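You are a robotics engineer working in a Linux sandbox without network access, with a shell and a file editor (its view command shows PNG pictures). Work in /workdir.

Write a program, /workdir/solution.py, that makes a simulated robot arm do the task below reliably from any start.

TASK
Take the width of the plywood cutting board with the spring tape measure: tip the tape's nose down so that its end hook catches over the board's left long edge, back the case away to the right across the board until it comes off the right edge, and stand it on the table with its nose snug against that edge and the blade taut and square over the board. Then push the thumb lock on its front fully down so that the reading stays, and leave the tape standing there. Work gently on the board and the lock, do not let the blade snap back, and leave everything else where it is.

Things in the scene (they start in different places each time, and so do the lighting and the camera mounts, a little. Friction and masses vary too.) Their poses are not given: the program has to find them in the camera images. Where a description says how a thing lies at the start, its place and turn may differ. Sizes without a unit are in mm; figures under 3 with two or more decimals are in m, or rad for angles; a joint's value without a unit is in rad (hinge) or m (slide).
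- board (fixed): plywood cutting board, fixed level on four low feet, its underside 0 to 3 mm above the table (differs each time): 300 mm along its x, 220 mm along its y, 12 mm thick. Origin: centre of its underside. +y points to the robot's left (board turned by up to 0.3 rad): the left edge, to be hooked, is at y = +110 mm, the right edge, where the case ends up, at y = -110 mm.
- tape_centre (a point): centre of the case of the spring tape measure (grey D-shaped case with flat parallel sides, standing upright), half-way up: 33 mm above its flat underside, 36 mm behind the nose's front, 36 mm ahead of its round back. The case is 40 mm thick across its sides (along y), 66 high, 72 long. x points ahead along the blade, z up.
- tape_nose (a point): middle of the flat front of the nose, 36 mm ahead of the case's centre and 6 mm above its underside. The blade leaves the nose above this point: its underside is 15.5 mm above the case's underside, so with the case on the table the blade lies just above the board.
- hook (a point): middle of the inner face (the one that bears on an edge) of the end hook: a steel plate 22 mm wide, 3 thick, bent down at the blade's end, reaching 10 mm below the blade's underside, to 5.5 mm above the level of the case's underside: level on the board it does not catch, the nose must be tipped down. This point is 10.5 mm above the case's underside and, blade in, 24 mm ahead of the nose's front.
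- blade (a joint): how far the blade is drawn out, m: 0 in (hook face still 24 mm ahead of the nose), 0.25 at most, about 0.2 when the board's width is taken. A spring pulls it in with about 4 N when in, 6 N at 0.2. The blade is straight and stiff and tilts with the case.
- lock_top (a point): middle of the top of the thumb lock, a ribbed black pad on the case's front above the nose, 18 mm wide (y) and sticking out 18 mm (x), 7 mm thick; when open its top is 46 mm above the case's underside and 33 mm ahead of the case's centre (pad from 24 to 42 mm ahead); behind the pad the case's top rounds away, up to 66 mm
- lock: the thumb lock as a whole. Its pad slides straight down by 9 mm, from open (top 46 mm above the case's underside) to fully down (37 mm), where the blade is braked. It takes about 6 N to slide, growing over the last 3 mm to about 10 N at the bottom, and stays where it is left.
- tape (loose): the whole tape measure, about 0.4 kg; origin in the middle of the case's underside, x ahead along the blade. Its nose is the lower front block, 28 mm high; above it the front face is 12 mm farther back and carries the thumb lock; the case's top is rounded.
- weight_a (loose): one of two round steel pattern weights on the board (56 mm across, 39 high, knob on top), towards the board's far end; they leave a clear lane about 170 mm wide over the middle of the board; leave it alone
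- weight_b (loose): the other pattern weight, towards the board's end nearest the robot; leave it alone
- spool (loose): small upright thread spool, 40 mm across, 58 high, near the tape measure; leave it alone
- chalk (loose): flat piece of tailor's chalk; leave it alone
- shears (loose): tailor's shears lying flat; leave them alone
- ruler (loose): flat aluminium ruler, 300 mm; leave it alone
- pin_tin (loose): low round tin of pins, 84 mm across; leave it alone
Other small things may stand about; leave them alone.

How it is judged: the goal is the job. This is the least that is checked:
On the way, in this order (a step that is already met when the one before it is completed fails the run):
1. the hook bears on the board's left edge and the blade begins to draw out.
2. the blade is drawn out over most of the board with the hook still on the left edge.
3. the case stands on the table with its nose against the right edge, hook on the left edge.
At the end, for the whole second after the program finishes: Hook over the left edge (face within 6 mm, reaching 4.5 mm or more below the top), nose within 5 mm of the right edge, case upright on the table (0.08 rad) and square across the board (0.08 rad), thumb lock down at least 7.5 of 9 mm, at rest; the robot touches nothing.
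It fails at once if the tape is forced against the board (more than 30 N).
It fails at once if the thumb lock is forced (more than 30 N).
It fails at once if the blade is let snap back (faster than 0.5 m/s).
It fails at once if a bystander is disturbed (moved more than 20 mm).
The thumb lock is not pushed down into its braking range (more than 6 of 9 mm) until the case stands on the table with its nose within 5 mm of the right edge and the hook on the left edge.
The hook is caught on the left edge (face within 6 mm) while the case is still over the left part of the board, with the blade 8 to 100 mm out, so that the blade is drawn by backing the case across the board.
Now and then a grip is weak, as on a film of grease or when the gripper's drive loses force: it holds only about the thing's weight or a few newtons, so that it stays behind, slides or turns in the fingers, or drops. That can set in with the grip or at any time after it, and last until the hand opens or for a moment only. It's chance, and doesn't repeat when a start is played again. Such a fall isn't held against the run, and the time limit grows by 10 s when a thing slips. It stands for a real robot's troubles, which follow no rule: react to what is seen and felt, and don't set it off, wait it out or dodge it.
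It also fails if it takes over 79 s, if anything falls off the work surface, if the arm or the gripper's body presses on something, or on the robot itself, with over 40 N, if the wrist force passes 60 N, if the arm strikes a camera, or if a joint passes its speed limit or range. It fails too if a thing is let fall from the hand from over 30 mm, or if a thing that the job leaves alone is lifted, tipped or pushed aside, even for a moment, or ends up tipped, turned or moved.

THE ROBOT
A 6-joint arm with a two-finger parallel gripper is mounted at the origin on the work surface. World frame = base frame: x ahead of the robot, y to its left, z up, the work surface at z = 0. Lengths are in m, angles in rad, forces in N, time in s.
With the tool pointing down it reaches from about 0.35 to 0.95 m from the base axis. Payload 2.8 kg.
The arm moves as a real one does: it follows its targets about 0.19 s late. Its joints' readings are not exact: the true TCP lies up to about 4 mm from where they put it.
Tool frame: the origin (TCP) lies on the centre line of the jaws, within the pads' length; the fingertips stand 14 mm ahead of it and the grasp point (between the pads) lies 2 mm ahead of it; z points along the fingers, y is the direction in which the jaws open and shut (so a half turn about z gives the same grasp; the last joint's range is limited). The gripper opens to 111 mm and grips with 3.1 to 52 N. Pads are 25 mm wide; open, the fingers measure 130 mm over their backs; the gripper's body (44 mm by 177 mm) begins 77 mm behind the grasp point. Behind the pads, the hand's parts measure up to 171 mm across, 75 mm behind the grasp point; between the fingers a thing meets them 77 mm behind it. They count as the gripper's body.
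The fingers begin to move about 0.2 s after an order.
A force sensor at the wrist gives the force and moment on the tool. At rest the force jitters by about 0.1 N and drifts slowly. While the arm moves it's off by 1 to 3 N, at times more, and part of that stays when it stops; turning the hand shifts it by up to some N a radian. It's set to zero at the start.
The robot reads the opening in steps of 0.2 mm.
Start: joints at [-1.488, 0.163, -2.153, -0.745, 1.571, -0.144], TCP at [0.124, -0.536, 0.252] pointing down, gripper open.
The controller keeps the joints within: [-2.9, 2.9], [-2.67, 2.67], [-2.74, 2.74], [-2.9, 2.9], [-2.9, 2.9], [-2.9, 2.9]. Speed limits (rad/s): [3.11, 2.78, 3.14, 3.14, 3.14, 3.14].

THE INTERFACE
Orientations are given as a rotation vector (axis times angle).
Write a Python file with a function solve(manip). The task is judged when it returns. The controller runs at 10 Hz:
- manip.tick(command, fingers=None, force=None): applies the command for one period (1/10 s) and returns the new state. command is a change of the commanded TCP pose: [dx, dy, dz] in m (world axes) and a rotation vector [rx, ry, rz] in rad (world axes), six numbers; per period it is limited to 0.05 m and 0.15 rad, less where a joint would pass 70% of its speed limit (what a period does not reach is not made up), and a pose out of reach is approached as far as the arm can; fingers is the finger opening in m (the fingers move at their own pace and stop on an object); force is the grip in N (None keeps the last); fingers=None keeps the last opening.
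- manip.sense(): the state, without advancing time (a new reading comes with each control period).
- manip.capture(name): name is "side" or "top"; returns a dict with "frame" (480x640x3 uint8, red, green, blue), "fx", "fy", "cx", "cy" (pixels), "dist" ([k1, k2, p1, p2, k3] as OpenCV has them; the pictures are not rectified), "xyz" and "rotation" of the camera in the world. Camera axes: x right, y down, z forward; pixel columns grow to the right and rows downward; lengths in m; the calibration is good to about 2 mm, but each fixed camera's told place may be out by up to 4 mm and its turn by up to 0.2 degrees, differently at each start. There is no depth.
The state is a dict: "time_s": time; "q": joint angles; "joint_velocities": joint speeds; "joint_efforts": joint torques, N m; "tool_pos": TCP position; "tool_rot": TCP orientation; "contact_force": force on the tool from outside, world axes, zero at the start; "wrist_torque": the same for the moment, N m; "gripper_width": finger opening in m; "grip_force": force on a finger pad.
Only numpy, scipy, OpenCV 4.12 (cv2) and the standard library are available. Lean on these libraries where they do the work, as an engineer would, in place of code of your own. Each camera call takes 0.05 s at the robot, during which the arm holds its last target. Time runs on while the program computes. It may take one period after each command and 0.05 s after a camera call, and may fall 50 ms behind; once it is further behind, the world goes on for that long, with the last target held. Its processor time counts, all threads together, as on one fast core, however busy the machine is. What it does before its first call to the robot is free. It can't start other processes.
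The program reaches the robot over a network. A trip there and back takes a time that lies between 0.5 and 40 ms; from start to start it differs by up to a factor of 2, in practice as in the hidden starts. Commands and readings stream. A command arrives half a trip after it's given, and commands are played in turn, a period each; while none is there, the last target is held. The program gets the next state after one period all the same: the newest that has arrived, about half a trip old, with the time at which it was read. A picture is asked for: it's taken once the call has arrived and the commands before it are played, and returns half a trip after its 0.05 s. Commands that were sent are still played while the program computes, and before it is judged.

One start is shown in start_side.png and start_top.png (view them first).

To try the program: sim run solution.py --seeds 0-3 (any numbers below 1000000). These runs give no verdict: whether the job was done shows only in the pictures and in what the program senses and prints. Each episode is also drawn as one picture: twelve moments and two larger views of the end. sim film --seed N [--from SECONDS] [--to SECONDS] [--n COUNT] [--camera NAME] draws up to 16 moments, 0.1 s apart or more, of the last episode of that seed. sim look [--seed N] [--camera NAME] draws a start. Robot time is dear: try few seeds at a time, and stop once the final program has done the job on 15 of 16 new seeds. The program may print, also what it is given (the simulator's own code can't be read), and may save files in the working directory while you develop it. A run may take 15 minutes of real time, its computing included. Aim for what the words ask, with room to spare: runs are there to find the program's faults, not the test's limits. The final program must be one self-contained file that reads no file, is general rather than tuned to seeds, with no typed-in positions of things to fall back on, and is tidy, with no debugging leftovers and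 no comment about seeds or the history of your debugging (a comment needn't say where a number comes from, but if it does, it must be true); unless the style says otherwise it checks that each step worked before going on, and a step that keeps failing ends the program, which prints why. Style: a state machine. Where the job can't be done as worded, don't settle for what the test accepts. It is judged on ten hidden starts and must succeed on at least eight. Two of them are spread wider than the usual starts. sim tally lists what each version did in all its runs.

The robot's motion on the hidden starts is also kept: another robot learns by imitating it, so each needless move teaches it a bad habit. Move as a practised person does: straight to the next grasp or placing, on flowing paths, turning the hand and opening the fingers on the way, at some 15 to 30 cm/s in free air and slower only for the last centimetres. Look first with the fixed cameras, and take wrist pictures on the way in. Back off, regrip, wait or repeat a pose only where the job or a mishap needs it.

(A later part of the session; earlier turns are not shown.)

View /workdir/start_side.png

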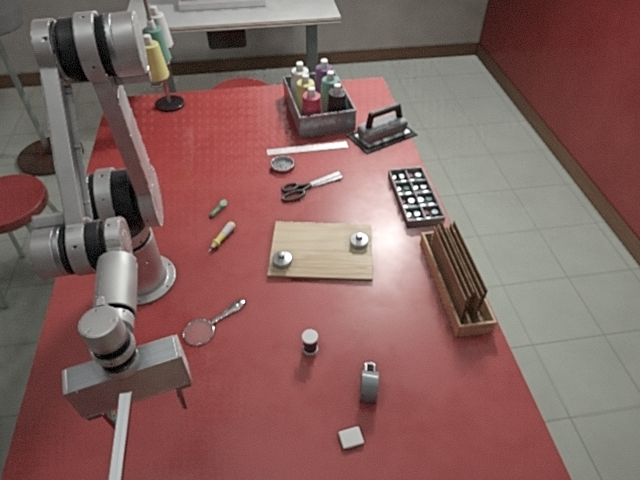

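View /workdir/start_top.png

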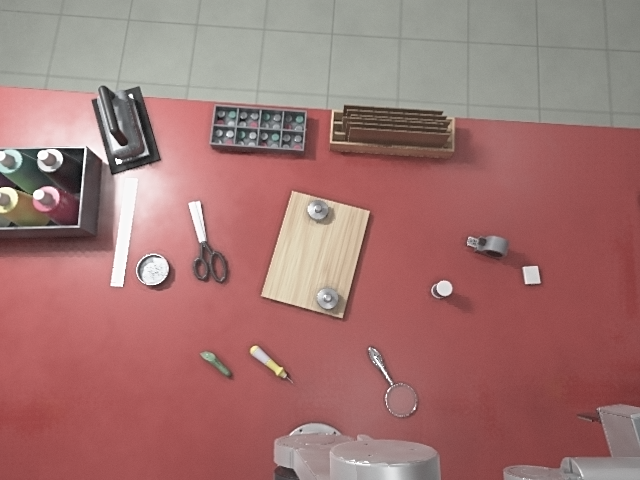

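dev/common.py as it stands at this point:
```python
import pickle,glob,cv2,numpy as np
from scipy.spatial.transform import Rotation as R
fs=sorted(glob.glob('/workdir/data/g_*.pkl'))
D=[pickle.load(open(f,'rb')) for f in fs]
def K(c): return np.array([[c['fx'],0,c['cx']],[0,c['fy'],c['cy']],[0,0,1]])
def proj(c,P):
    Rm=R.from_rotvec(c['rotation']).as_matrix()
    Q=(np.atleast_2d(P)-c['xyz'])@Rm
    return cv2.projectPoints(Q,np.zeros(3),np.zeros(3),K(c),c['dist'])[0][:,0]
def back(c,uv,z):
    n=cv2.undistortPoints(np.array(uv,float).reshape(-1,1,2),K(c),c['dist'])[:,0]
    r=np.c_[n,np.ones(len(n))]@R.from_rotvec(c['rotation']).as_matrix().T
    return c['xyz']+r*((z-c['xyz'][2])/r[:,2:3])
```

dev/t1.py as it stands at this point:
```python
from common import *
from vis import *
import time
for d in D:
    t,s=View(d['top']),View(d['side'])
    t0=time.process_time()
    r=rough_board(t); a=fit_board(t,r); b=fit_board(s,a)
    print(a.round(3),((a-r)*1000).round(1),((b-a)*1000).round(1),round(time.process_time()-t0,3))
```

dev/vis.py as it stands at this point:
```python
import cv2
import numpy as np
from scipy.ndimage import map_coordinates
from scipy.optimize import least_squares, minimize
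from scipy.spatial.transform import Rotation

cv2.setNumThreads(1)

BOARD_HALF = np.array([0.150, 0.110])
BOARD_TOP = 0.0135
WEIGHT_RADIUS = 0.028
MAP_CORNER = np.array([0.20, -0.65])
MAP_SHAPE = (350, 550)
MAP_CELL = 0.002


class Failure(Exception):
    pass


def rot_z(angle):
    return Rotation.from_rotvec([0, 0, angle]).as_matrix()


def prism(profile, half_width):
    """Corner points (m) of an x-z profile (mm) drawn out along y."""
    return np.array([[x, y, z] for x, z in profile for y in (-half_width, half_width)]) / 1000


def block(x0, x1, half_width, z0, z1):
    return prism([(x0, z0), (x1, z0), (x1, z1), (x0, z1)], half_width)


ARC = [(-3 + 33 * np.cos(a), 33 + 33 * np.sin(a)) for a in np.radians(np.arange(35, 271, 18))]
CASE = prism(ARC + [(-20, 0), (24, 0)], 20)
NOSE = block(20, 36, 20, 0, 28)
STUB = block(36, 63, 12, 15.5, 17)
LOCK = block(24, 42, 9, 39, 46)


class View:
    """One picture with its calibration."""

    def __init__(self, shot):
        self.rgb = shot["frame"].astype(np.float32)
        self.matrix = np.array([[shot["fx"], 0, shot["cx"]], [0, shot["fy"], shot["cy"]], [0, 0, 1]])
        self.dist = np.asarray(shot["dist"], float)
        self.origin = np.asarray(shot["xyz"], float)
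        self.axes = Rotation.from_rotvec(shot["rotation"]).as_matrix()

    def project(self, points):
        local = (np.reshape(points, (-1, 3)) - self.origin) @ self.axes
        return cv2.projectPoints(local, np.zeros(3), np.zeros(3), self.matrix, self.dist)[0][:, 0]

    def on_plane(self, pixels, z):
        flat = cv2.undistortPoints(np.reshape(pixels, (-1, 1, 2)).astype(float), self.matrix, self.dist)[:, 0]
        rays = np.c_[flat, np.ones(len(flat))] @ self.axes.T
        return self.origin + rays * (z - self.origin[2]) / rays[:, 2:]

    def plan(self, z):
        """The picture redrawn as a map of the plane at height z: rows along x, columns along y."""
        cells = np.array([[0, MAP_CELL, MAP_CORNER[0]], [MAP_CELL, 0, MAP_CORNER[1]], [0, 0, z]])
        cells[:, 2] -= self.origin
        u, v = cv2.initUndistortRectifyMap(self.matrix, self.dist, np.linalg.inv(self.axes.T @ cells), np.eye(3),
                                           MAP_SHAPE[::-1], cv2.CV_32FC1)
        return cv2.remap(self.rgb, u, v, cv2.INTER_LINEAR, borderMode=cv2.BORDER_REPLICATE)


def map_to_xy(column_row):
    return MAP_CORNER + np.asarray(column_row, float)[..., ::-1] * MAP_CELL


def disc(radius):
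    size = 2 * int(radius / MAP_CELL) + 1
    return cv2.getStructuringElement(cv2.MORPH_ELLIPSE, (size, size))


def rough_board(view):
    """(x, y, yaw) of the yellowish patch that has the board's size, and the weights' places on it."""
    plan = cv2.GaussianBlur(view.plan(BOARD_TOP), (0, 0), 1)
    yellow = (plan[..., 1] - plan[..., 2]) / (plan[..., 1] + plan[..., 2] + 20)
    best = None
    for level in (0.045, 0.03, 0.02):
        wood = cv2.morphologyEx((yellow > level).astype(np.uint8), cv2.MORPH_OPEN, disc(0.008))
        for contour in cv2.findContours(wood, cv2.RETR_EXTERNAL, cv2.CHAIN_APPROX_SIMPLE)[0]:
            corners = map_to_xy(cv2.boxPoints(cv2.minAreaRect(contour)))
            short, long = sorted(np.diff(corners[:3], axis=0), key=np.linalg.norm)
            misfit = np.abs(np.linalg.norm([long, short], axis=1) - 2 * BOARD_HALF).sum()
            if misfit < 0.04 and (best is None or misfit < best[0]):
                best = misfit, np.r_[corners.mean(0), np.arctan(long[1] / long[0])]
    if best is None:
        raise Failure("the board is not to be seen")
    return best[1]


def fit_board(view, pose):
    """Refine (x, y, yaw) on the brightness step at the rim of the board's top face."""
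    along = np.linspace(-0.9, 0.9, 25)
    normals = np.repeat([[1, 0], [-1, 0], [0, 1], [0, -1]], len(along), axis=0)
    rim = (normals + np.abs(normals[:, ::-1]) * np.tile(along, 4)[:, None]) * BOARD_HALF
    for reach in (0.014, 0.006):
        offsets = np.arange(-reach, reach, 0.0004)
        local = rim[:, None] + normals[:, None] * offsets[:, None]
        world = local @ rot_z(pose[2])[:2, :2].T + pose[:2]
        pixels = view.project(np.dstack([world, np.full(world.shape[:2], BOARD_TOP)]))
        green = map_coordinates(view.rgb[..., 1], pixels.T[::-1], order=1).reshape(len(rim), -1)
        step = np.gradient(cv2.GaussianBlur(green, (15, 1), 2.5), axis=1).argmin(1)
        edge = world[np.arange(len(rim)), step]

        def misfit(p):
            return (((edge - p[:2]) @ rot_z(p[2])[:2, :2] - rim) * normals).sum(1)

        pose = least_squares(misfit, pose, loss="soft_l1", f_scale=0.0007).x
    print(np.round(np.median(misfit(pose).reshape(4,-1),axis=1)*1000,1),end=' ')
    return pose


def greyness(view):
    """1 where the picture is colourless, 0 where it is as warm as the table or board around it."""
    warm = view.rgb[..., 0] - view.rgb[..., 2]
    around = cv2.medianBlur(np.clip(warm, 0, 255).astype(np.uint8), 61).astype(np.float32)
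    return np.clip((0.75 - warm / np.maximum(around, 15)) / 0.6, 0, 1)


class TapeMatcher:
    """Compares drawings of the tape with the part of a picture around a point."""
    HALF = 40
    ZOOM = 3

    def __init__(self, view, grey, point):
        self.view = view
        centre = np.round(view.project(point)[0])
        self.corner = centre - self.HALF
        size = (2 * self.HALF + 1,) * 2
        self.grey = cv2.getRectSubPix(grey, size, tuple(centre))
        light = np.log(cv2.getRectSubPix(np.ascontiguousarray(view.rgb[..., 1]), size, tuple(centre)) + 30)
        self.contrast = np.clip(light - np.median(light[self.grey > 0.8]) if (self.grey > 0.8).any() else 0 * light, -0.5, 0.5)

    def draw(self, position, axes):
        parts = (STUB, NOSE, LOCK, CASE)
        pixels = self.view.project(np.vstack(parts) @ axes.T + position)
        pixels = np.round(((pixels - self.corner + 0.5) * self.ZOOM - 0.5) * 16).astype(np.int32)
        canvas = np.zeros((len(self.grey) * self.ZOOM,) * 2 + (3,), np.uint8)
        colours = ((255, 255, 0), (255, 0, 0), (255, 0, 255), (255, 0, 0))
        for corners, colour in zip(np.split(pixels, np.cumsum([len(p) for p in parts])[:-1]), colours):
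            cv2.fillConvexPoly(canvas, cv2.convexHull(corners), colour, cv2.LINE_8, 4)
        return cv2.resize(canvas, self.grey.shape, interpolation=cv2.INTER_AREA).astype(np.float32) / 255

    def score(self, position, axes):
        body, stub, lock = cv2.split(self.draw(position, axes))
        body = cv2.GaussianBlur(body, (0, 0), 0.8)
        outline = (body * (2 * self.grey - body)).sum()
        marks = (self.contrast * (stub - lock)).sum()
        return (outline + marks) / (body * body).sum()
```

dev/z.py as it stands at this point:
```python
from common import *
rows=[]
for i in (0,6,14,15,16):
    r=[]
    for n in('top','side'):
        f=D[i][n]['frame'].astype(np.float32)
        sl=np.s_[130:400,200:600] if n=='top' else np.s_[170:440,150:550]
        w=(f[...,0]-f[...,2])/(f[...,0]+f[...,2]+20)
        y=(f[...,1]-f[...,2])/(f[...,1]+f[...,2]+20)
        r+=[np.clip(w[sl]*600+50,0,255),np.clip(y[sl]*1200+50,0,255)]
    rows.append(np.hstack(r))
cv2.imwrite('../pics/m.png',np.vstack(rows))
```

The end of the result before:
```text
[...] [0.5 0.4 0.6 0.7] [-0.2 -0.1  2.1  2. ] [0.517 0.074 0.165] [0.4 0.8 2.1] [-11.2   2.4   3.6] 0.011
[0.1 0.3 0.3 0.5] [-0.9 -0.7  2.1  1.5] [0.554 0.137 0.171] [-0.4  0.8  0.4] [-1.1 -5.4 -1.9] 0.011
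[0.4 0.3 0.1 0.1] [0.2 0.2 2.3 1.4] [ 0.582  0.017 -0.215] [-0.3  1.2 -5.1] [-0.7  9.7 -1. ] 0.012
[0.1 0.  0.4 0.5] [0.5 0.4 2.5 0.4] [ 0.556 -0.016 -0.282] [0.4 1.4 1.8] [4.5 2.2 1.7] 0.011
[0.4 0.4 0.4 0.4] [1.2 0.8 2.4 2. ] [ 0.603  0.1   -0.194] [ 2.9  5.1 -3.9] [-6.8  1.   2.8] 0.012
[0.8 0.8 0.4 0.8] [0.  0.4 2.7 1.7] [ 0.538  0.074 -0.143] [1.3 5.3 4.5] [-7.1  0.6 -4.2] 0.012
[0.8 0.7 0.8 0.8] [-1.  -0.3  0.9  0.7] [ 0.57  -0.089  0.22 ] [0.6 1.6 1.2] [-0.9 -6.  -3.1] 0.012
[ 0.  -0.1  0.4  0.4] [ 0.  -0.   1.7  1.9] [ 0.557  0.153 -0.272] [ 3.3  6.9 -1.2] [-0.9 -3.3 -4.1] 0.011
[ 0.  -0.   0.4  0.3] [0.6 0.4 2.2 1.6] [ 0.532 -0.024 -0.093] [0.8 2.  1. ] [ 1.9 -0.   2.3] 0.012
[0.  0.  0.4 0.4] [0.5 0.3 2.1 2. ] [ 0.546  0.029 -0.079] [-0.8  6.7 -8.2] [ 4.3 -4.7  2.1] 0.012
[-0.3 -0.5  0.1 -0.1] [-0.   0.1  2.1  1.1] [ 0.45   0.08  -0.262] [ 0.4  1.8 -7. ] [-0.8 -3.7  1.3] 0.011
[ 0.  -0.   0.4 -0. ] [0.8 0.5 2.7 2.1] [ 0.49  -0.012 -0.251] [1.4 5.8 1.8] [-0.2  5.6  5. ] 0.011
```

```bash
cd /workdir/dev; python3 - <<'E'
s=open('vis.py').read()
s=s.replace("    print(np.round(np.median(misfit(pose).reshape(4,-1),axis=1)*1000,1),end=' ')\n","")
s=s.replace("""    for reach in (0.014, 0.006):
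""","""    # Where the camera looks well onto a side face, that face blurs the rim.
    eye = (view.origin[:2] - pose[:2]) @ rot_z(pose[2])[:2, :2]
    sharp = ((eye - rim) * normals).sum(1) < 0.4 * view.origin[2]
    rim, normals = rim[sharp], normals[sharp]
    for reach in (0.018, 0.006):
""")
s+='''

def fit_tape(matcher, pose, z):
    """Refine (x, y, yaw) of a tape standing at height z; returns it with its score."""
    scale = np.array([0.004, 0.004, 0.1])

    def cost(u):
        p = pose + u * scale
        return -matcher.score(np.r_[p[:2], z], rot_z(p[2]))

    best = minimize(cost, np.zeros(3), method="Nelder-Mead", options=dict(
        initial_simplex=np.vstack([np.zeros(3), np.eye(3)]), xatol=0.05, fatol=0.002, maxfev=90))
    return pose + best.x * scale, -best.fun


def tape_candidates(view, grey):
    """Places of colourless, not white, patches as broad as the tape's case."""
    dull = grey * (view.rgb[..., 1] < 205)
    response = cv2.blur(dull, (13, 13))
    peaks = (response == cv2.dilate(response, np.ones((21, 21)))) & (response > 0.6)
    _, _, _, pixels = cv2.connectedComponentsWithStats(cv2.dilate(peaks.astype(np.uint8), np.ones((7, 7))))
    places = view.on_plane(pixels[1:], 0.04)
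    reach = np.linalg.norm(places[:, :2], axis=1)
    return places[(reach > 0.3) & (reach < 0.9) & (places[:, 0] > 0.2)]
'''
open('vis.py','w').write(s)
E
cat > t1.py <<'E'
from common import *
from vis import *
import time
ims=[]
for d in D:
    t,s=View(d['top']),View(d['side'])
    t0=time.process_time()
    r=rough_board(t); a=fit_board(t,r); b=fit_board(s,a)
    gt,gs=greyness(t),greyness(s)
    C=tape_candidates(t,gt)
    res=[]
    for c in C:
        m=TapeMatcher(t,gt,c)
        sc,yaw=max((m.score(np.r_[c[:2],0],rot_z(y)),y) for y in np.arange(0,6.28,0.4))
        res.append((sc,yaw,c,m))
    res.sort(key=lambda r:-r[0])
    out=[fit_tape(m,np.r_[c[:2],yaw],0)+(m,) for sc,yaw,c,m in res[:3]]
    out.sort(key=lambda r:-r[1])
    p,sc,m=out[0]
    m2=TapeMatcher(s,gs,np.r_[p[:2],0.03])
    p2,sc2=fit_tape(m2,p+np.r_[(b-a)[:2],0],0)
    print(len(C),np.round([r[0] for r in res[:3]],2),np.round([o[1] for o in out],2),round(sc2,2),p.round(3),((p2-p)*1000).round(1),((b-a)*1000).round(1),round(time.process_time()-t0,3))
    for mm,pp in((m,p),(m2,p2)):
        c=mm.corner.astype(int)+12
        im=cv2.resize(mm.view.rgb[c[1]:c[1]+56,c[0]:c[0]+56,::-1].astype(np.uint8),None,fx=6,fy=6,interpolation=cv2.INTER_CUBIC)
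        for P in(CASE,NOSE,STUB,LOCK):
            px=(mm.view.project(P@rot_z(pp[2]).T+np.r_[pp[:2],0])-c+.5)*6-.5
            cv2.polylines(im,[cv2.convexHull(px.round().astype(np.int32))],True,(0,255,0),1)
        ims.append(im)
cv2.imwrite('../pics/m.png',np.vstack([np.hstack(ims[i*6:i*6+6]) for i in range(5)]))
E
python3 t1.py
```

View /workdir/pics/m.png

```text
14 [1.17 1.16 0.96] [1.23 1.22 0.97] 1.25 [0.842 0.182 0.278] [  1.  -31.4 867.1] [ 3.2 -9.8 -4.5] 0.116
11 [1.21 1.2  0.95] [1.22 1.21 1.  ] 1.24 [0.86  0.177 0.279] [-20.7 -21.1 885.5] [-3.8 -0.4  1.6] 0.103
11 [1.21 0.82 0.8 ] [1.23 1.21 0.9 ] 1.25 [0.863 0.18  0.251] [ -8.7 -20.7 886.5] [0.3 6.4 3.7] 0.103
11 [1.21 1.17 0.85] [1.23 1.21 1.03] 1.22 [0.857 0.176 0.274] [ 11.3   5.7 845.9] [ 0.6 -0.9  2.5] 0.101
12 [1.21 1.2  0.88] [1.23 1.21 0.92] 1.15 [0.854 0.175 0.265] [-14.6 -20.6 908.6] [  2.4   9.9 -17.1] 0.098
12 [1.21 1.07 0.95] [1.22 1.22 1.01] 1.26 [0.846 0.178 0.27 ] [  3.4 -19.  866.8] [0.8 6.  2.6] 0.105
14 [1.21 1.21 0.77] [1.22 1.21 0.92] 1.27 [0.853 0.176 0.279] [ 24.5  39.4 880. ] [ 5.2  5.5 -0.6] 0.107
9 [0.99 0.85 0.83] [1.07 1.01 0.91] 0.81 [0.869 0.113 3.274] [ -1.2  72.7 820.5] [-0.2  6.1  1.8] 0.105
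10 [1.21 1.2  0.87] [1.23 1.21 0.95] 0.95 [0.862 0.178 0.252] [   2.2   32.4 1217. ] [-11.6   4.6  -0.4] 0.099
11 [1.19 1.19 0.88] [1.22 1.21 0.93] 1.07 [0.85  0.176 0.286] [ -6.7 -33.7 873. ] [-1.5 -3.3 -1.5] 0.101
11 [1.21 1.2  0.82] [1.22 1.21 1.  ] 1.02 [0.856 0.174 0.305] [ 25.1  31.5 877.3] [-0.2 11.9 -0.6] 0.101
10 [1.21 1.2  0.97] [1.23 1.22 1.04] 1.22 [0.85  0.177 0.255] [ -4.  -18.2 901.7] [ 1.4 -8.5  2. ] 0.096
11 [1.12 0.97 0.86] [1.23 1.22 0.98] 1.26 [0.847 0.177 0.286] [ -4.7 -16.9 850.3] [-6.5  3.2  4.3] 0.107
10 [1.09 1.08 0.79] [1.22 1.21 0.87] 1.24 [0.849 0.268 0.413] [ 17.3 -51.8 760.2] [-6.5  4.  -3.3] 0.098
11 [1.12 1.08 0.96] [1.22 1.22 1.02] 1.27 [0.845 0.18  0.29 ] [ 7.000e-01 -2.680e+01  8.617e+02] [-1.1 -5.1 -6. ] 0.099
6 [1.02 0.93 0.84] [1.18 1.06 0.9 ] 1.26 [0.853 0.18  0.292] [-14.4 -27.3 866.2] [-0.3 -1.1 -3.9] 0.09
12 [1.12 1.09 0.84] [1.23 1.23 0.97] 1.16 [0.844 0.261 0.405] [ 25.6 -30.6 771.6] [2.1 2.1 2.7] 0.108
14 [1.2  1.19 0.82] [1.22 1.21 0.95] 1.23 [0.855 0.181 0.286] [ 19.7  24.6 862.6] [ 4.5 -2.7  2.9] 0.114
11 [1.19 0.87 0.82] [1.19 1.03 0.93] 1.25 [0.862 0.193 0.388] [-16.7 -36.2 761.7] [-0.3 -1.7  3.2] 0.101
14 [1.22 1.16 1.03] [1.23 1.22 1.11] 1.27 [0.861 0.193 0.379] [-11.3 -25.  763.2] [0.3 8.4 1.8] 0.106
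```

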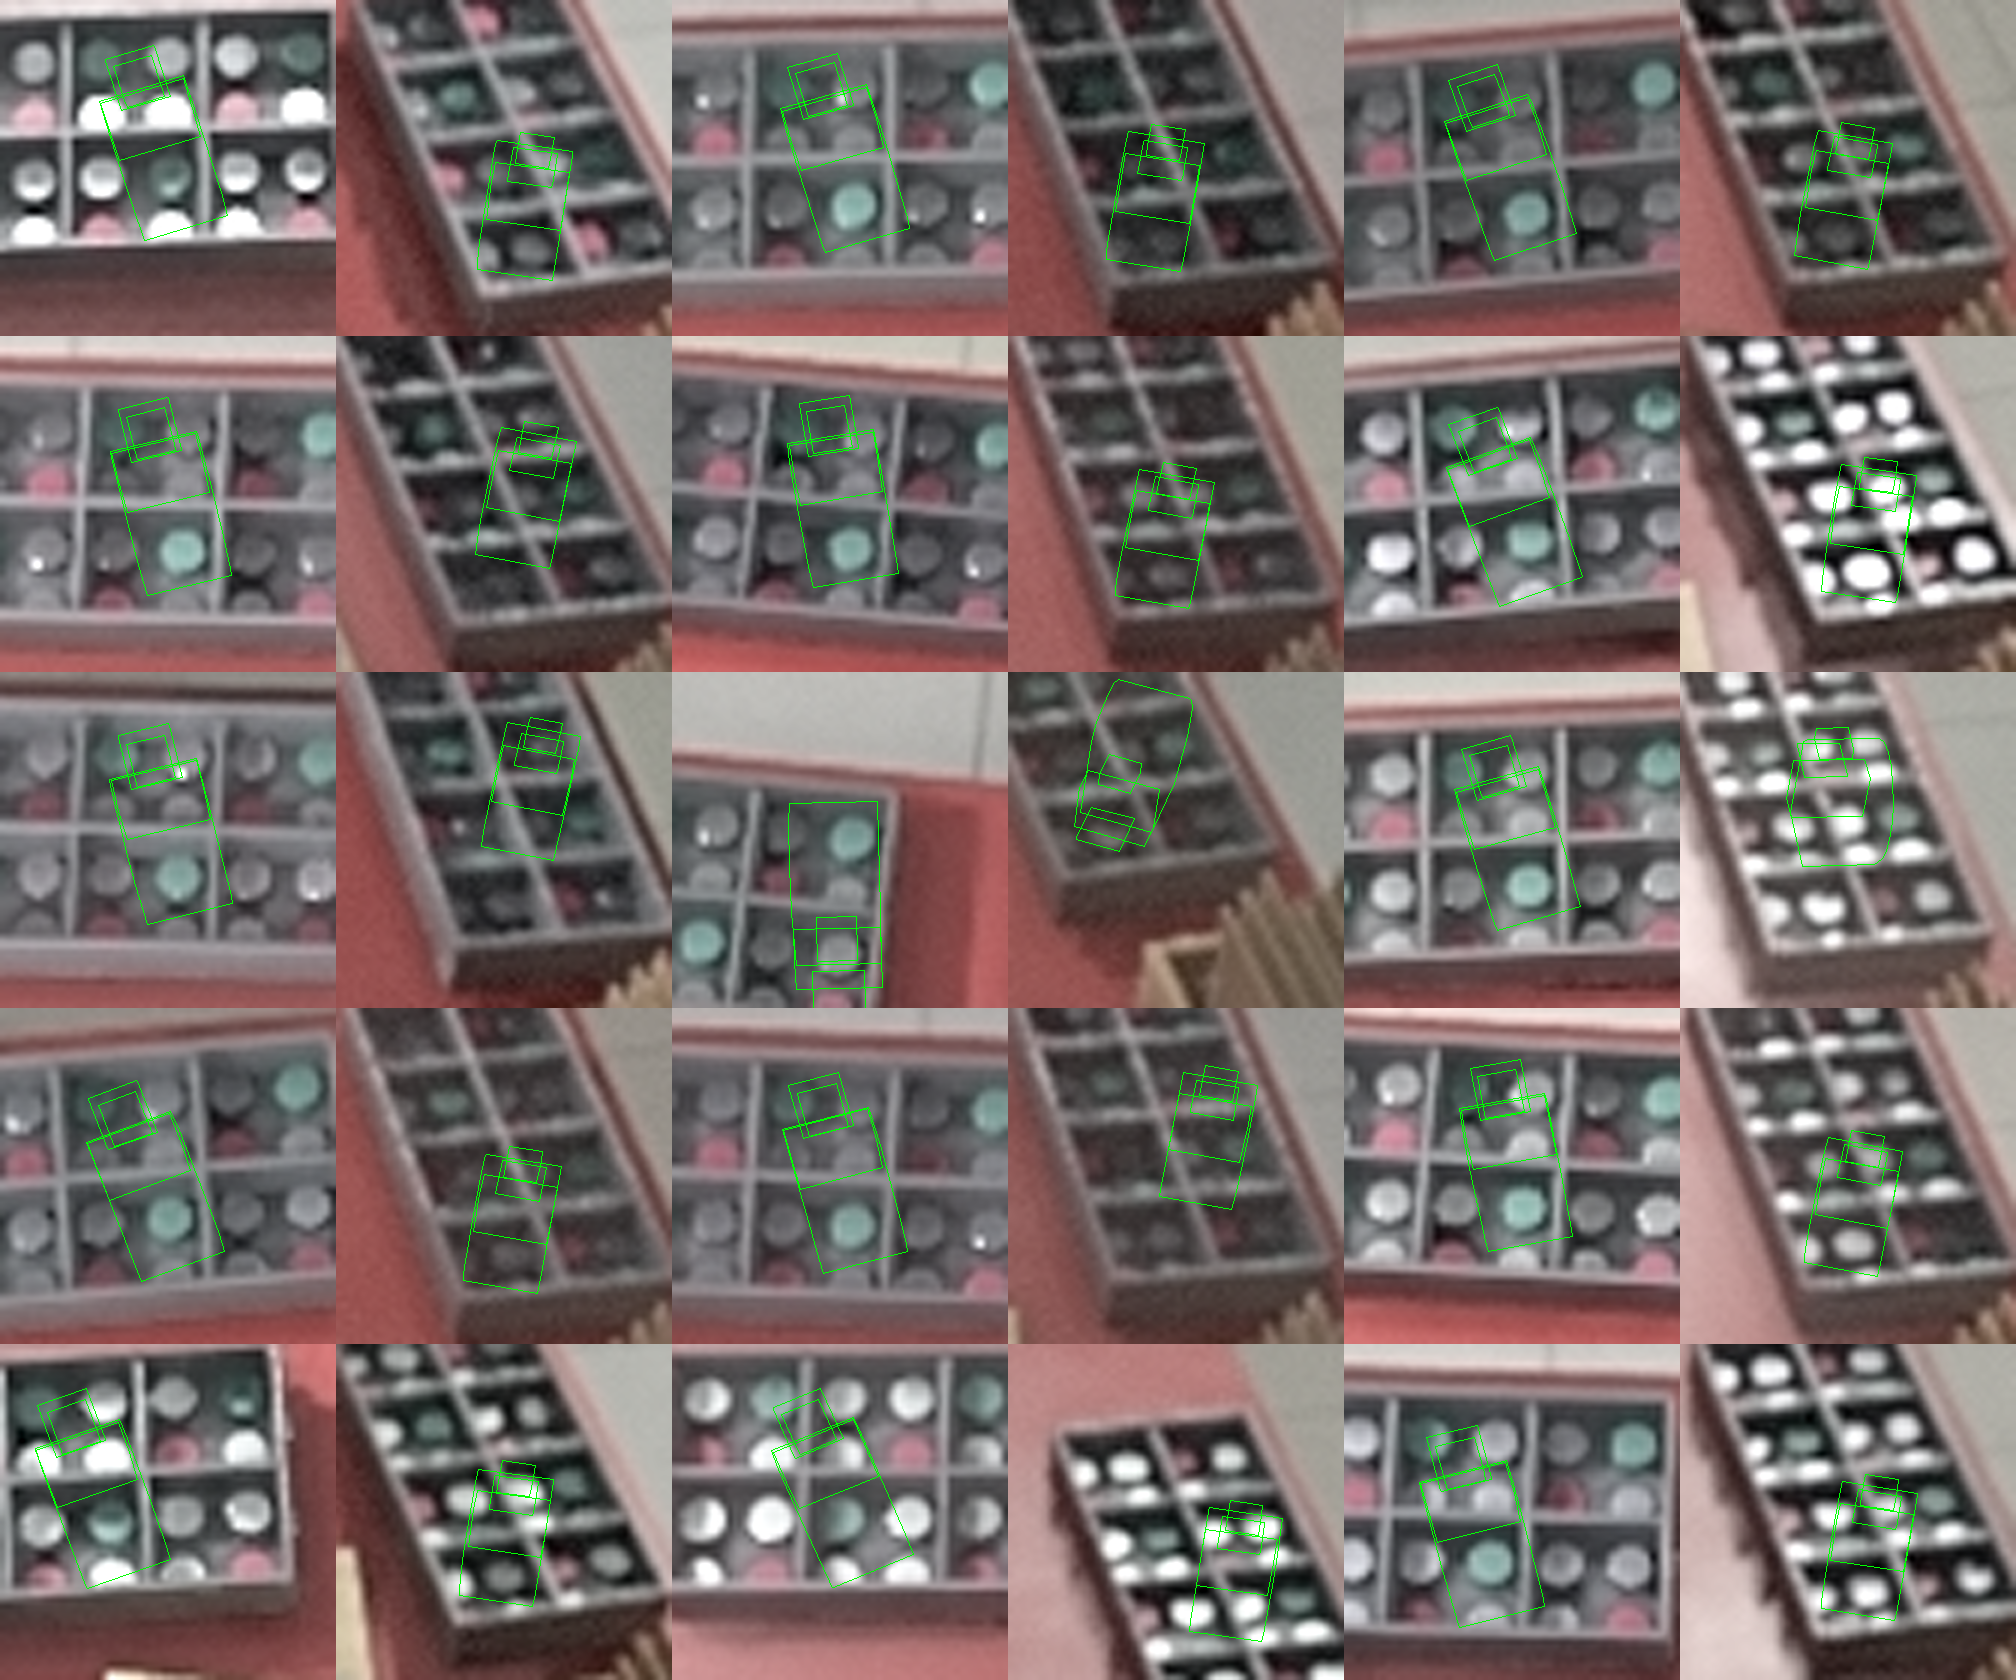

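```bash
cd /workdir/dev; python3 - <<'E'
s=open('vis.py').read()
s=s.replace("""        outline = (body * (2 * self.grey - body)).sum()
""","""        halo = cv2.dilate(body, np.ones((7, 7))) - body
        outline = (body * (2 * self.grey - body) - halo * self.grey).sum()
""")
open('vis.py','w').write(s)
E
python3 t1.py
```

View /workdir/pics/m.png

```text
14 [0.84 0.62 0.61] [0.86 0.69 0.65] 0.85 [ 0.452 -0.342  1.559] [  3.1 -14.7 -33.4] [ 3.2 -9.8 -4.5] 0.11
11 [0.84 0.55 0.55] [0.91 0.66 0.63] 0.78 [ 0.618 -0.347  1.161] [-4.7 -3.7 49.3] [-3.8 -0.4  1.6] 0.112
11 [0.69 0.54 0.52] [0.83 0.62 0.57] 0.78 [ 0.533 -0.395  1.405] [ -1.1   3.2 -37.3] [0.3 6.4 3.7] 0.102
11 [0.67 0.58 0.55] [0.87 0.63 0.6 ] 0.79 [ 0.483 -0.231  2.163] [  0.4  -2.8 -50.8] [ 0.6 -0.9  2.5] 0.104
12 [0.8  0.57 0.54] [0.85 0.62 0.59] 0.59 [ 0.421 -0.326  1.282] [  2.5  -1.  100.7] [  2.4   9.9 -17.1] 0.104
12 [0.75 0.58 0.55] [0.87 0.65 0.63] 0.77 [ 0.509 -0.353  1.893] [  1.5  -1.8 -53.9] [0.8 6.  2.6] 0.102
14 [0.55 0.54 0.53] [0.68 0.62 0.59] 0.53 [ 0.647 -0.24   5.441] [   7.3    0.7 -183.8] [ 5.2  5.5 -0.6] 0.115
9 [0.61 0.52 0.5 ] [0.89 0.69 0.68] 0.68 [ 0.434 -0.232  1.809] [ -1.5   0.8 -92.4] [-0.2  6.1  1.8] 0.094
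10 [0.69 0.54 0.52] [0.82 0.62 0.62] 0.38 [ 0.599 -0.273  1.825] [ -8.8   0.1 -92.9] [-11.6   4.6  -0.4] 0.097
11 [0.76 0.61 0.49] [0.85 0.62 0.62] 0.68 [ 0.544 -0.423  1.476] [ -1.9  -4.1 -48.1] [-1.5 -3.3 -1.5] 0.097
11 [0.67 0.57 0.56] [0.88 0.63 0.59] 0.18 [ 0.401 -0.38   1.813] [ -1.8   7.1 -51.1] [-0.2 11.9 -0.6] 0.098
10 [0.8  0.57 0.52] [0.88 0.69 0.59] 0.41 [ 0.437 -0.227  2.063] [   3.8    0.4 -105.1] [ 1.4 -8.5  2. ] 0.098
11 [0.71 0.62 0.57] [0.85 0.66 0.63] 0.73 [ 0.501 -0.214  1.683] [ -5.   -3.1 -69.9] [-6.5  3.2  4.3] 0.097
10 [0.64 0.61 0.57] [0.68 0.65 0.65] 0.58 [0.839 0.163 4.744] [  -2.4    0.6 -111.8] [-6.5  4.  -3.3] 0.096
11 [0.8  0.61 0.44] [0.87 0.67 0.53] 0.77 [ 0.391 -0.256  1.639] [  0.2  -9.9 -80.7] [-1.1 -5.1 -6. ] 0.096
6 [0.67 0.53 0.44] [0.78 0.59 0.46] 0.68 [ 0.559 -0.214  2.283] [ -3.9  -3.5 -71.5] [-0.3 -1.1 -3.9] 0.077
12 [0.65 0.64 0.57] [0.84 0.69 0.68] 0.65 [ 0.615 -0.299  1.973] [  1.4  -0.5 -64.2] [2.1 2.1 2.7] 0.095
14 [0.69 0.59 0.57] [0.85 0.64 0.6 ] 0.7 [ 0.301 -0.321  0.796] [ 4.  -6.2 31. ] [ 4.5 -2.7  2.9] 0.103
11 [0.61 0.57 0.48] [0.88 0.69 0.63] 0.7 [ 0.439 -0.285  1.72 ] [ -1.1  -7.8 -76.1] [-0.3 -1.7  3.2] 0.092
14 [0.62 0.59 0.58] [0.66 0.64 0.61] 0.66 [0.358 0.392 0.137] [  1.5 -14.1 752.5] [0.3 8.4 1.8] 0.109
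```

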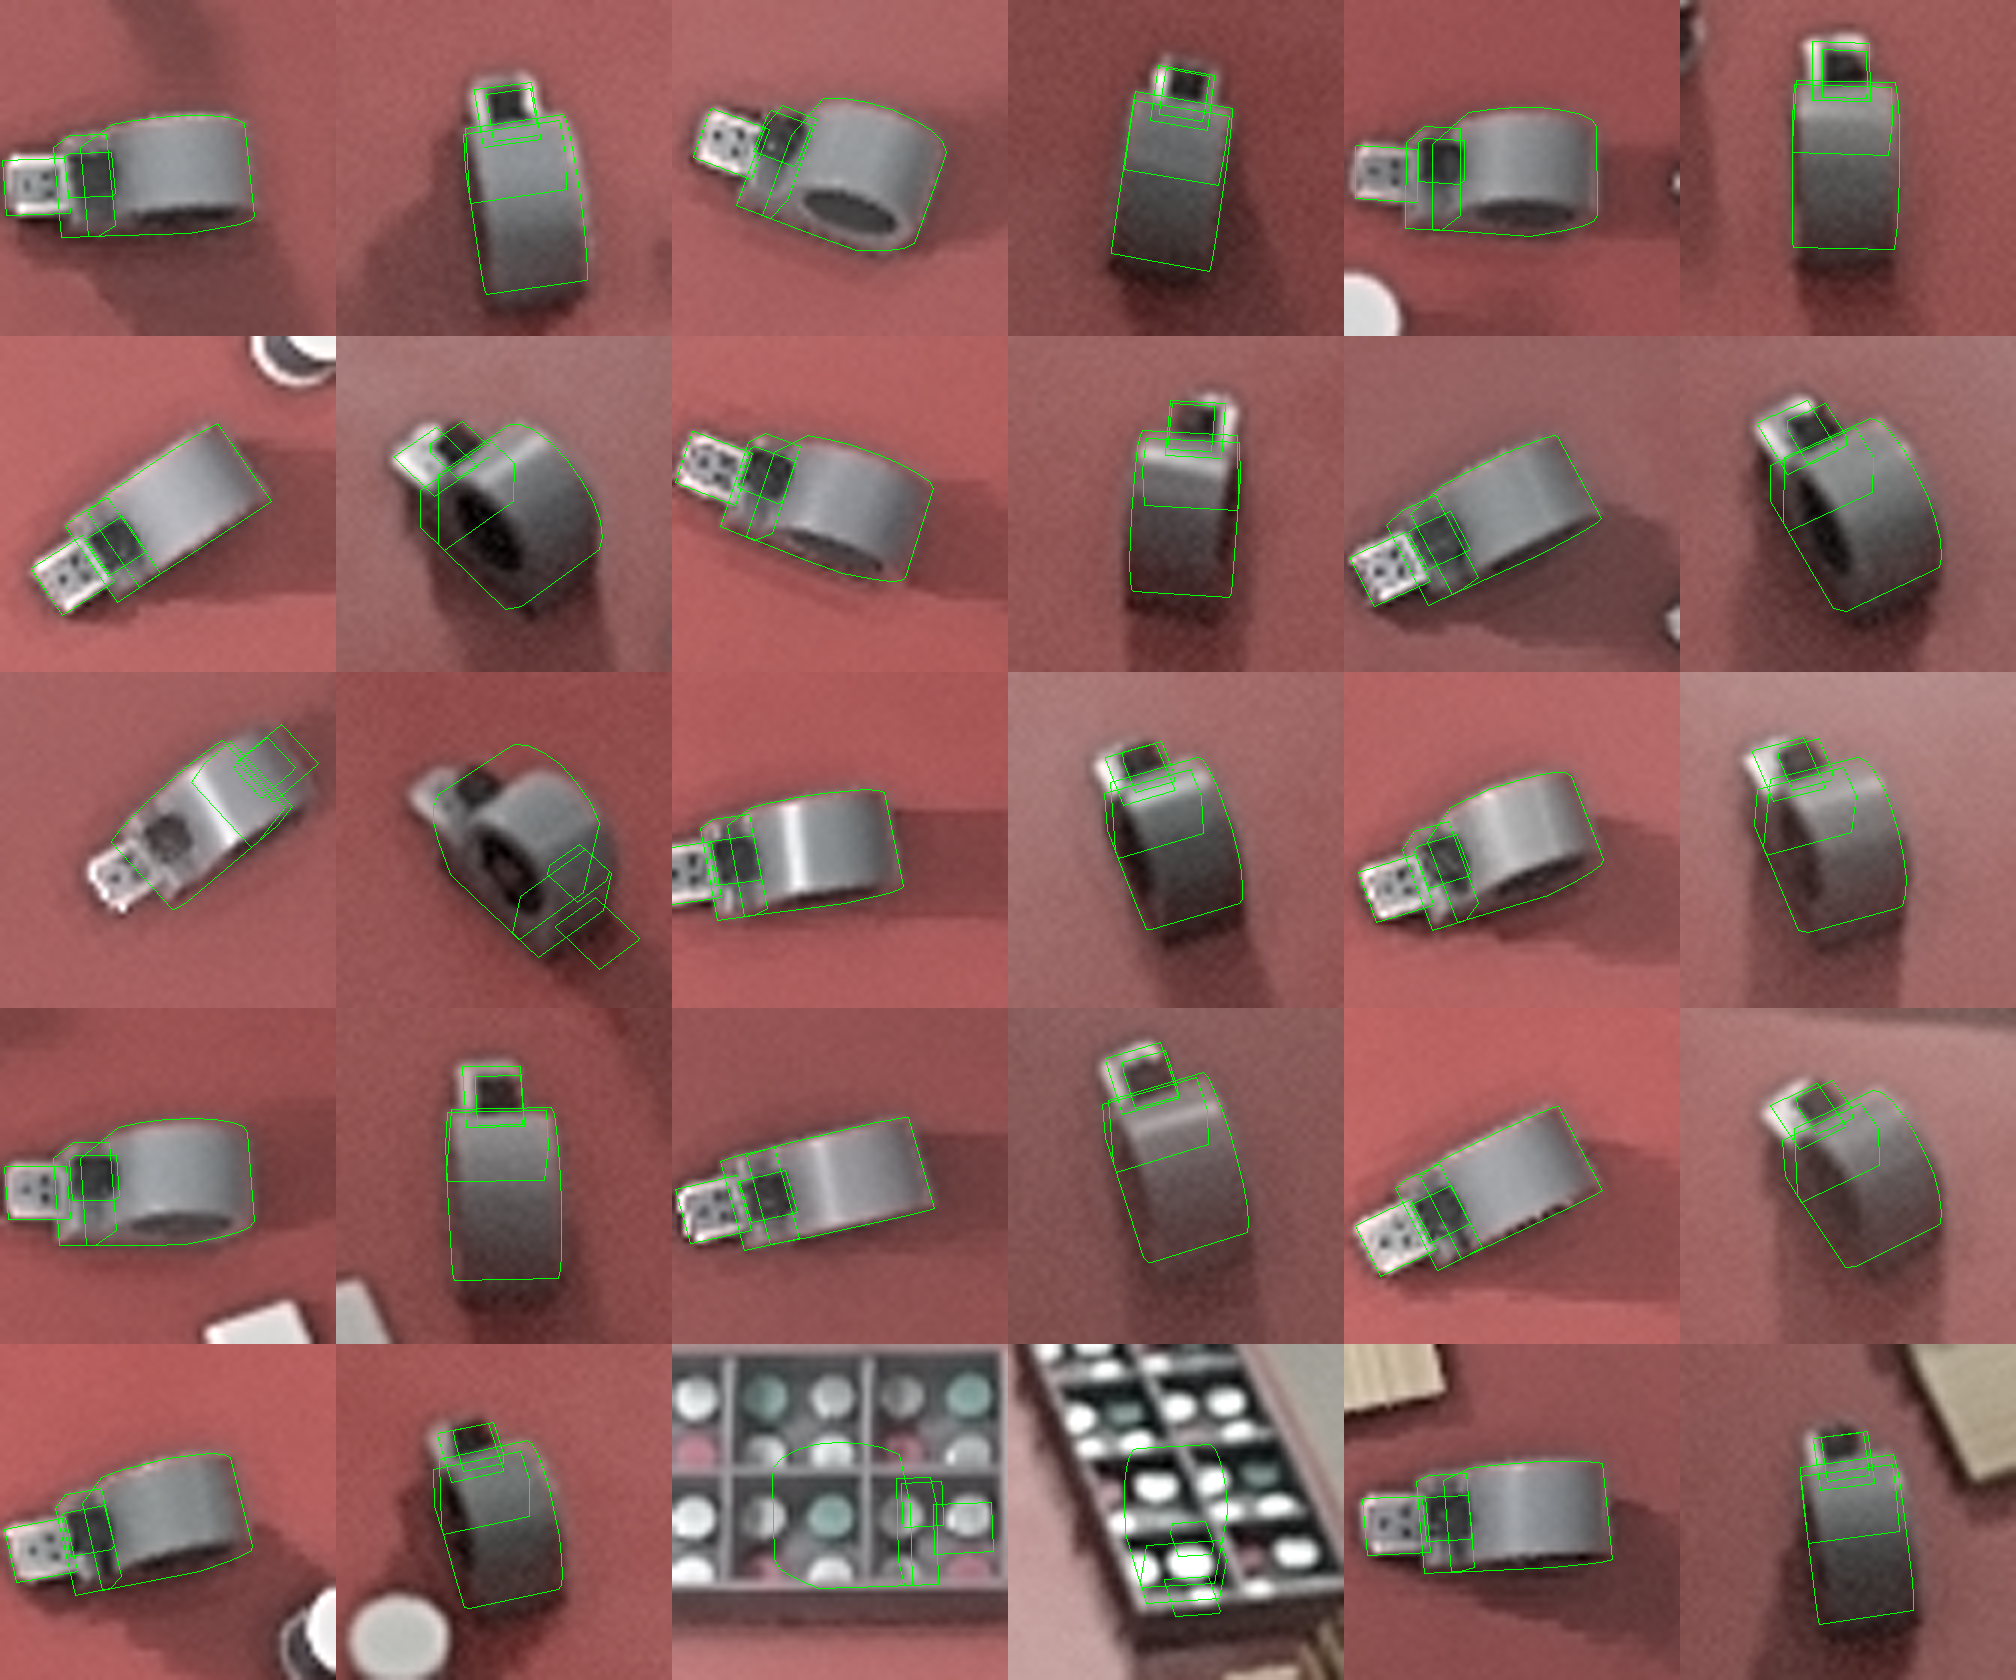

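```bash
cd /workdir/dev; python3 - <<'E'
s=open('vis.py').read()
i=s.index("    def score(self"); j=s.index("def fit_tape")
s=s[:i]+'''    def template(self, position, axes):
        """Weights on greyness and on contrast, and the share of the score that the picture does not affect."""
        body, stub, lock = cv2.split(self.draw(position, axes))
        body = cv2.GaussianBlur(body, (0, 0), 0.8)
        halo = cv2.dilate(body, np.ones((9, 9))) - body
        return np.dstack([2 * body - halo, stub - lock]) / (body * body).sum()

    def score(self, position, axes):
        return float((self.template(position, axes) * self.features).sum()) - 1

    def search(self, point, z):
        """Best (score, (x, y, yaw)) of a standing tape over all turns and over shifts of some pixels."""
        slack = 10
        found = []
        base = np.r_[point[:2], z]
        for yaw in np.arange(0, 2 * np.pi, 0.3):
            template = self.template(base, rot_z(yaw))[slack:-slack, slack:-slack]
            _, peak, _, shift = cv2.minMaxLoc(cv2.matchTemplate(self.features, template, cv2.TM_CCORR))
            found.append((peak - 1, yaw, shift))
        score, yaw, shift = max(found)
        place = self.view.on_plane(self.view.project(base) + shift - slack, z)[0]
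        return score, np.r_[place[:2], yaw]


'''+s[j:]
s=s.replace("""        self.grey = cv2.getRectSubPix(grey, size, tuple(centre))
""","""        grey = cv2.getRectSubPix(grey, size, tuple(centre))
""").replace("""        self.contrast = np.clip(light - np.median(light[self.grey > 0.8]) if (self.grey > 0.8).any() else 0 * light, -0.5, 0.5)
""","""        near = np.s_[self.HALF - 8:self.HALF + 9, self.HALF - 8:self.HALF + 9]
        self.features = np.dstack([grey, np.clip(light - np.median(light[near]), -0.5, 0.5)])
""").replace("len(self.grey)","len(self.features)").replace("self.grey.shape","self.features.shape[:2]")
s=s.replace("""    dull = grey * (view.rgb[..., 1] < 205)
    response = cv2.blur(dull, (13, 13))
    peaks = (response == cv2.dilate(response, np.ones((21, 21)))) & (response > 0.6)
""","""    response = cv2.GaussianBlur(grey, (0, 0), 6) - cv2.GaussianBlur(grey, (0, 0), 18)
    peaks = (response == cv2.dilate(response, np.ones((15, 15)))) & (response > 0.25)
""")
s+='''

def find_weights(view, board):
    """Places of the two weights in the board's frame: its least yellow discs, one towards each end."""
    plan = view.plan(BOARD_TOP + 0.012)
    yellow = (plan[..., 1] - plan[..., 2]) / (plan[..., 1] + plan[..., 2] + 20)
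    yellow = cv2.filter2D(yellow, -1, disc(WEIGHT_RADIUS).astype(np.float32))
    local = (map_to_xy(np.dstack(np.indices(MAP_SHAPE)[::-1])) - board[:2]) @ rot_z(board[2])[:2, :2]
    inside = (np.abs(local) < BOARD_HALF - WEIGHT_RADIUS + 0.002).all(2)
    ends = [inside & (side * local[..., 0] > 0.06) for side in (-1, 1)]
    return np.array([local[end][yellow[end].argmin()] for end in ends])
'''
open('vis.py','w').write(s)
s=open('t1.py').read()
s=s.replace("""        sc,yaw=max((m.score(np.r_[c[:2],0],rot_z(y)),y) for y in np.arange(0,6.28,0.4))
        res.append((sc,yaw,c,m))""","""        sc,p=m.search(c,0)
        res.append((sc,p[2],p,m))""").replace("((p2-p)*1000).round(1),","find_weights(t,a).round(3).ravel(),")
s=s.replace("((m,p),(m2,p2))","((m,p),)").replace("i*6:i*6+6]) for i in range(5)","i*5:i*5+5]) for i in range(4)")
open('t1.py','w').write(s)
E
python3 t1.py
```

View /workdir/pics/m.png

```text
15 [0.84 0.63 0.55] [0.86 0.64 0.56] 0.84 [ 0.452 -0.342  1.544] [-0.112 -0.057  0.117 -0.01 ] [ 3.2 -9.8 -4.5] 0.372
17 [0.89 0.65 0.56] [0.9  0.67 0.58] 0.77 [ 0.619 -0.347  1.176] [-0.113  0.053  0.12   0.05 ] [-3.8 -0.4  1.6] 0.373
14 [0.79 0.61 0.52] [0.83 0.63 0.54] 0.77 [ 0.532 -0.395  1.402] [-0.114  0.019  0.121  0.028] [0.3 6.4 3.7] 0.32
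16 [0.83 0.61 0.53] [0.87 0.62 0.56] 0.79 [ 0.483 -0.231  2.161] [-0.112 -0.047  0.114 -0.009] [ 0.6 -0.9  2.5] 0.354
20 [0.8  0.61 0.57] [0.84 0.63 0.59] 0.58 [ 0.421 -0.326  1.28 ] [-0.11   0.005  0.117 -0.014] [  2.4   9.9 -17.1] 0.431
15 [0.83 0.63 0.53] [0.87 0.64 0.55] 0.77 [ 0.509 -0.353  1.888] [-0.116  0.061  0.114 -0.014] [0.8 6.  2.6] 0.344
15 [0.79 0.64 0.6 ] [0.82 0.65 0.62] 0.77 [ 0.654 -0.25   2.16 ] [-0.111 -0.045  0.121  0.016] [ 5.2  5.5 -0.6] 0.347
18 [0.87 0.67 0.54] [0.88 0.67 0.57] 0.66 [ 0.434 -0.232  1.809] [-0.111 -0.002  0.116  0.048] [-0.2  6.1  1.8] 0.387
14 [0.8  0.62 0.45] [0.81 0.63 0.5 ] 0.37 [ 0.599 -0.273  1.828] [-0.118 -0.007  0.121  0.051] [-11.6   4.6  -0.4] 0.326
18 [0.84 0.62 0.58] [0.85 0.63 0.61] 0.68 [ 0.544 -0.423  1.471] [-0.116 -0.003  0.121 -0.013] [-1.5 -3.3 -1.5] 0.392
16 [0.86 0.62 0.52] [0.87 0.65 0.55] 0.16 [ 0.401 -0.38   1.801] [-0.115  0.055  0.118 -0.043] [-0.2 11.9 -0.6] 0.363
16 [0.85 0.62 0.52] [0.87 0.64 0.54] 0.39 [ 0.438 -0.227  2.079] [-0.111  0.016  0.114  0.052] [ 1.4 -8.5  2. ] 0.373
13 [0.8  0.63 0.54] [0.84 0.64 0.56] 0.71 [ 0.501 -0.214  1.698] [-0.11   0.043  0.117 -0.032] [-6.5  3.2  4.3] 0.308
14 [0.83 0.64 0.55] [0.84 0.66 0.59] 0.78 [ 0.494 -0.308  1.519] [-0.109  0.059  0.114  0.055] [-6.5  4.  -3.3] 0.324
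13 [0.76 0.64 0.53] [0.85 0.66 0.57] 0.76 [ 0.391 -0.256  1.638] [-0.115  0.008  0.118  0.005] [-1.1 -5.1 -6. ] 0.306
11 [0.69 0.64 0.46] [0.78 0.65 0.5 ] 0.67 [ 0.559 -0.215  2.268] [-0.113  0.059  0.119 -0.041] [-0.3 -1.1 -3.9] 0.272
14 [0.76 0.62 0.52] [0.82 0.65 0.57] 0.63 [ 0.614 -0.298  1.972] [-0.118  0.037  0.12  -0.057] [2.1 2.1 2.7] 0.327
15 [0.8  0.61 0.55] [0.85 0.62 0.57] 0.7 [ 0.301 -0.321  0.794] [-0.11  -0.058  0.115 -0.014] [ 4.5 -2.7  2.9] 0.345
12 [0.84 0.62 0.47] [0.88 0.64 0.5 ] 0.7 [ 0.439 -0.286  1.718] [-0.115  0.05   0.115  0.027] [-0.3 -1.7  3.2] 0.295
14 [0.85 0.6  0.55] [0.87 0.63 0.56] 0.71 [ 0.433 -0.236  1.212] [-0.114 -0.045  0.123  0.007] [0.3 8.4 1.8] 0.326
```

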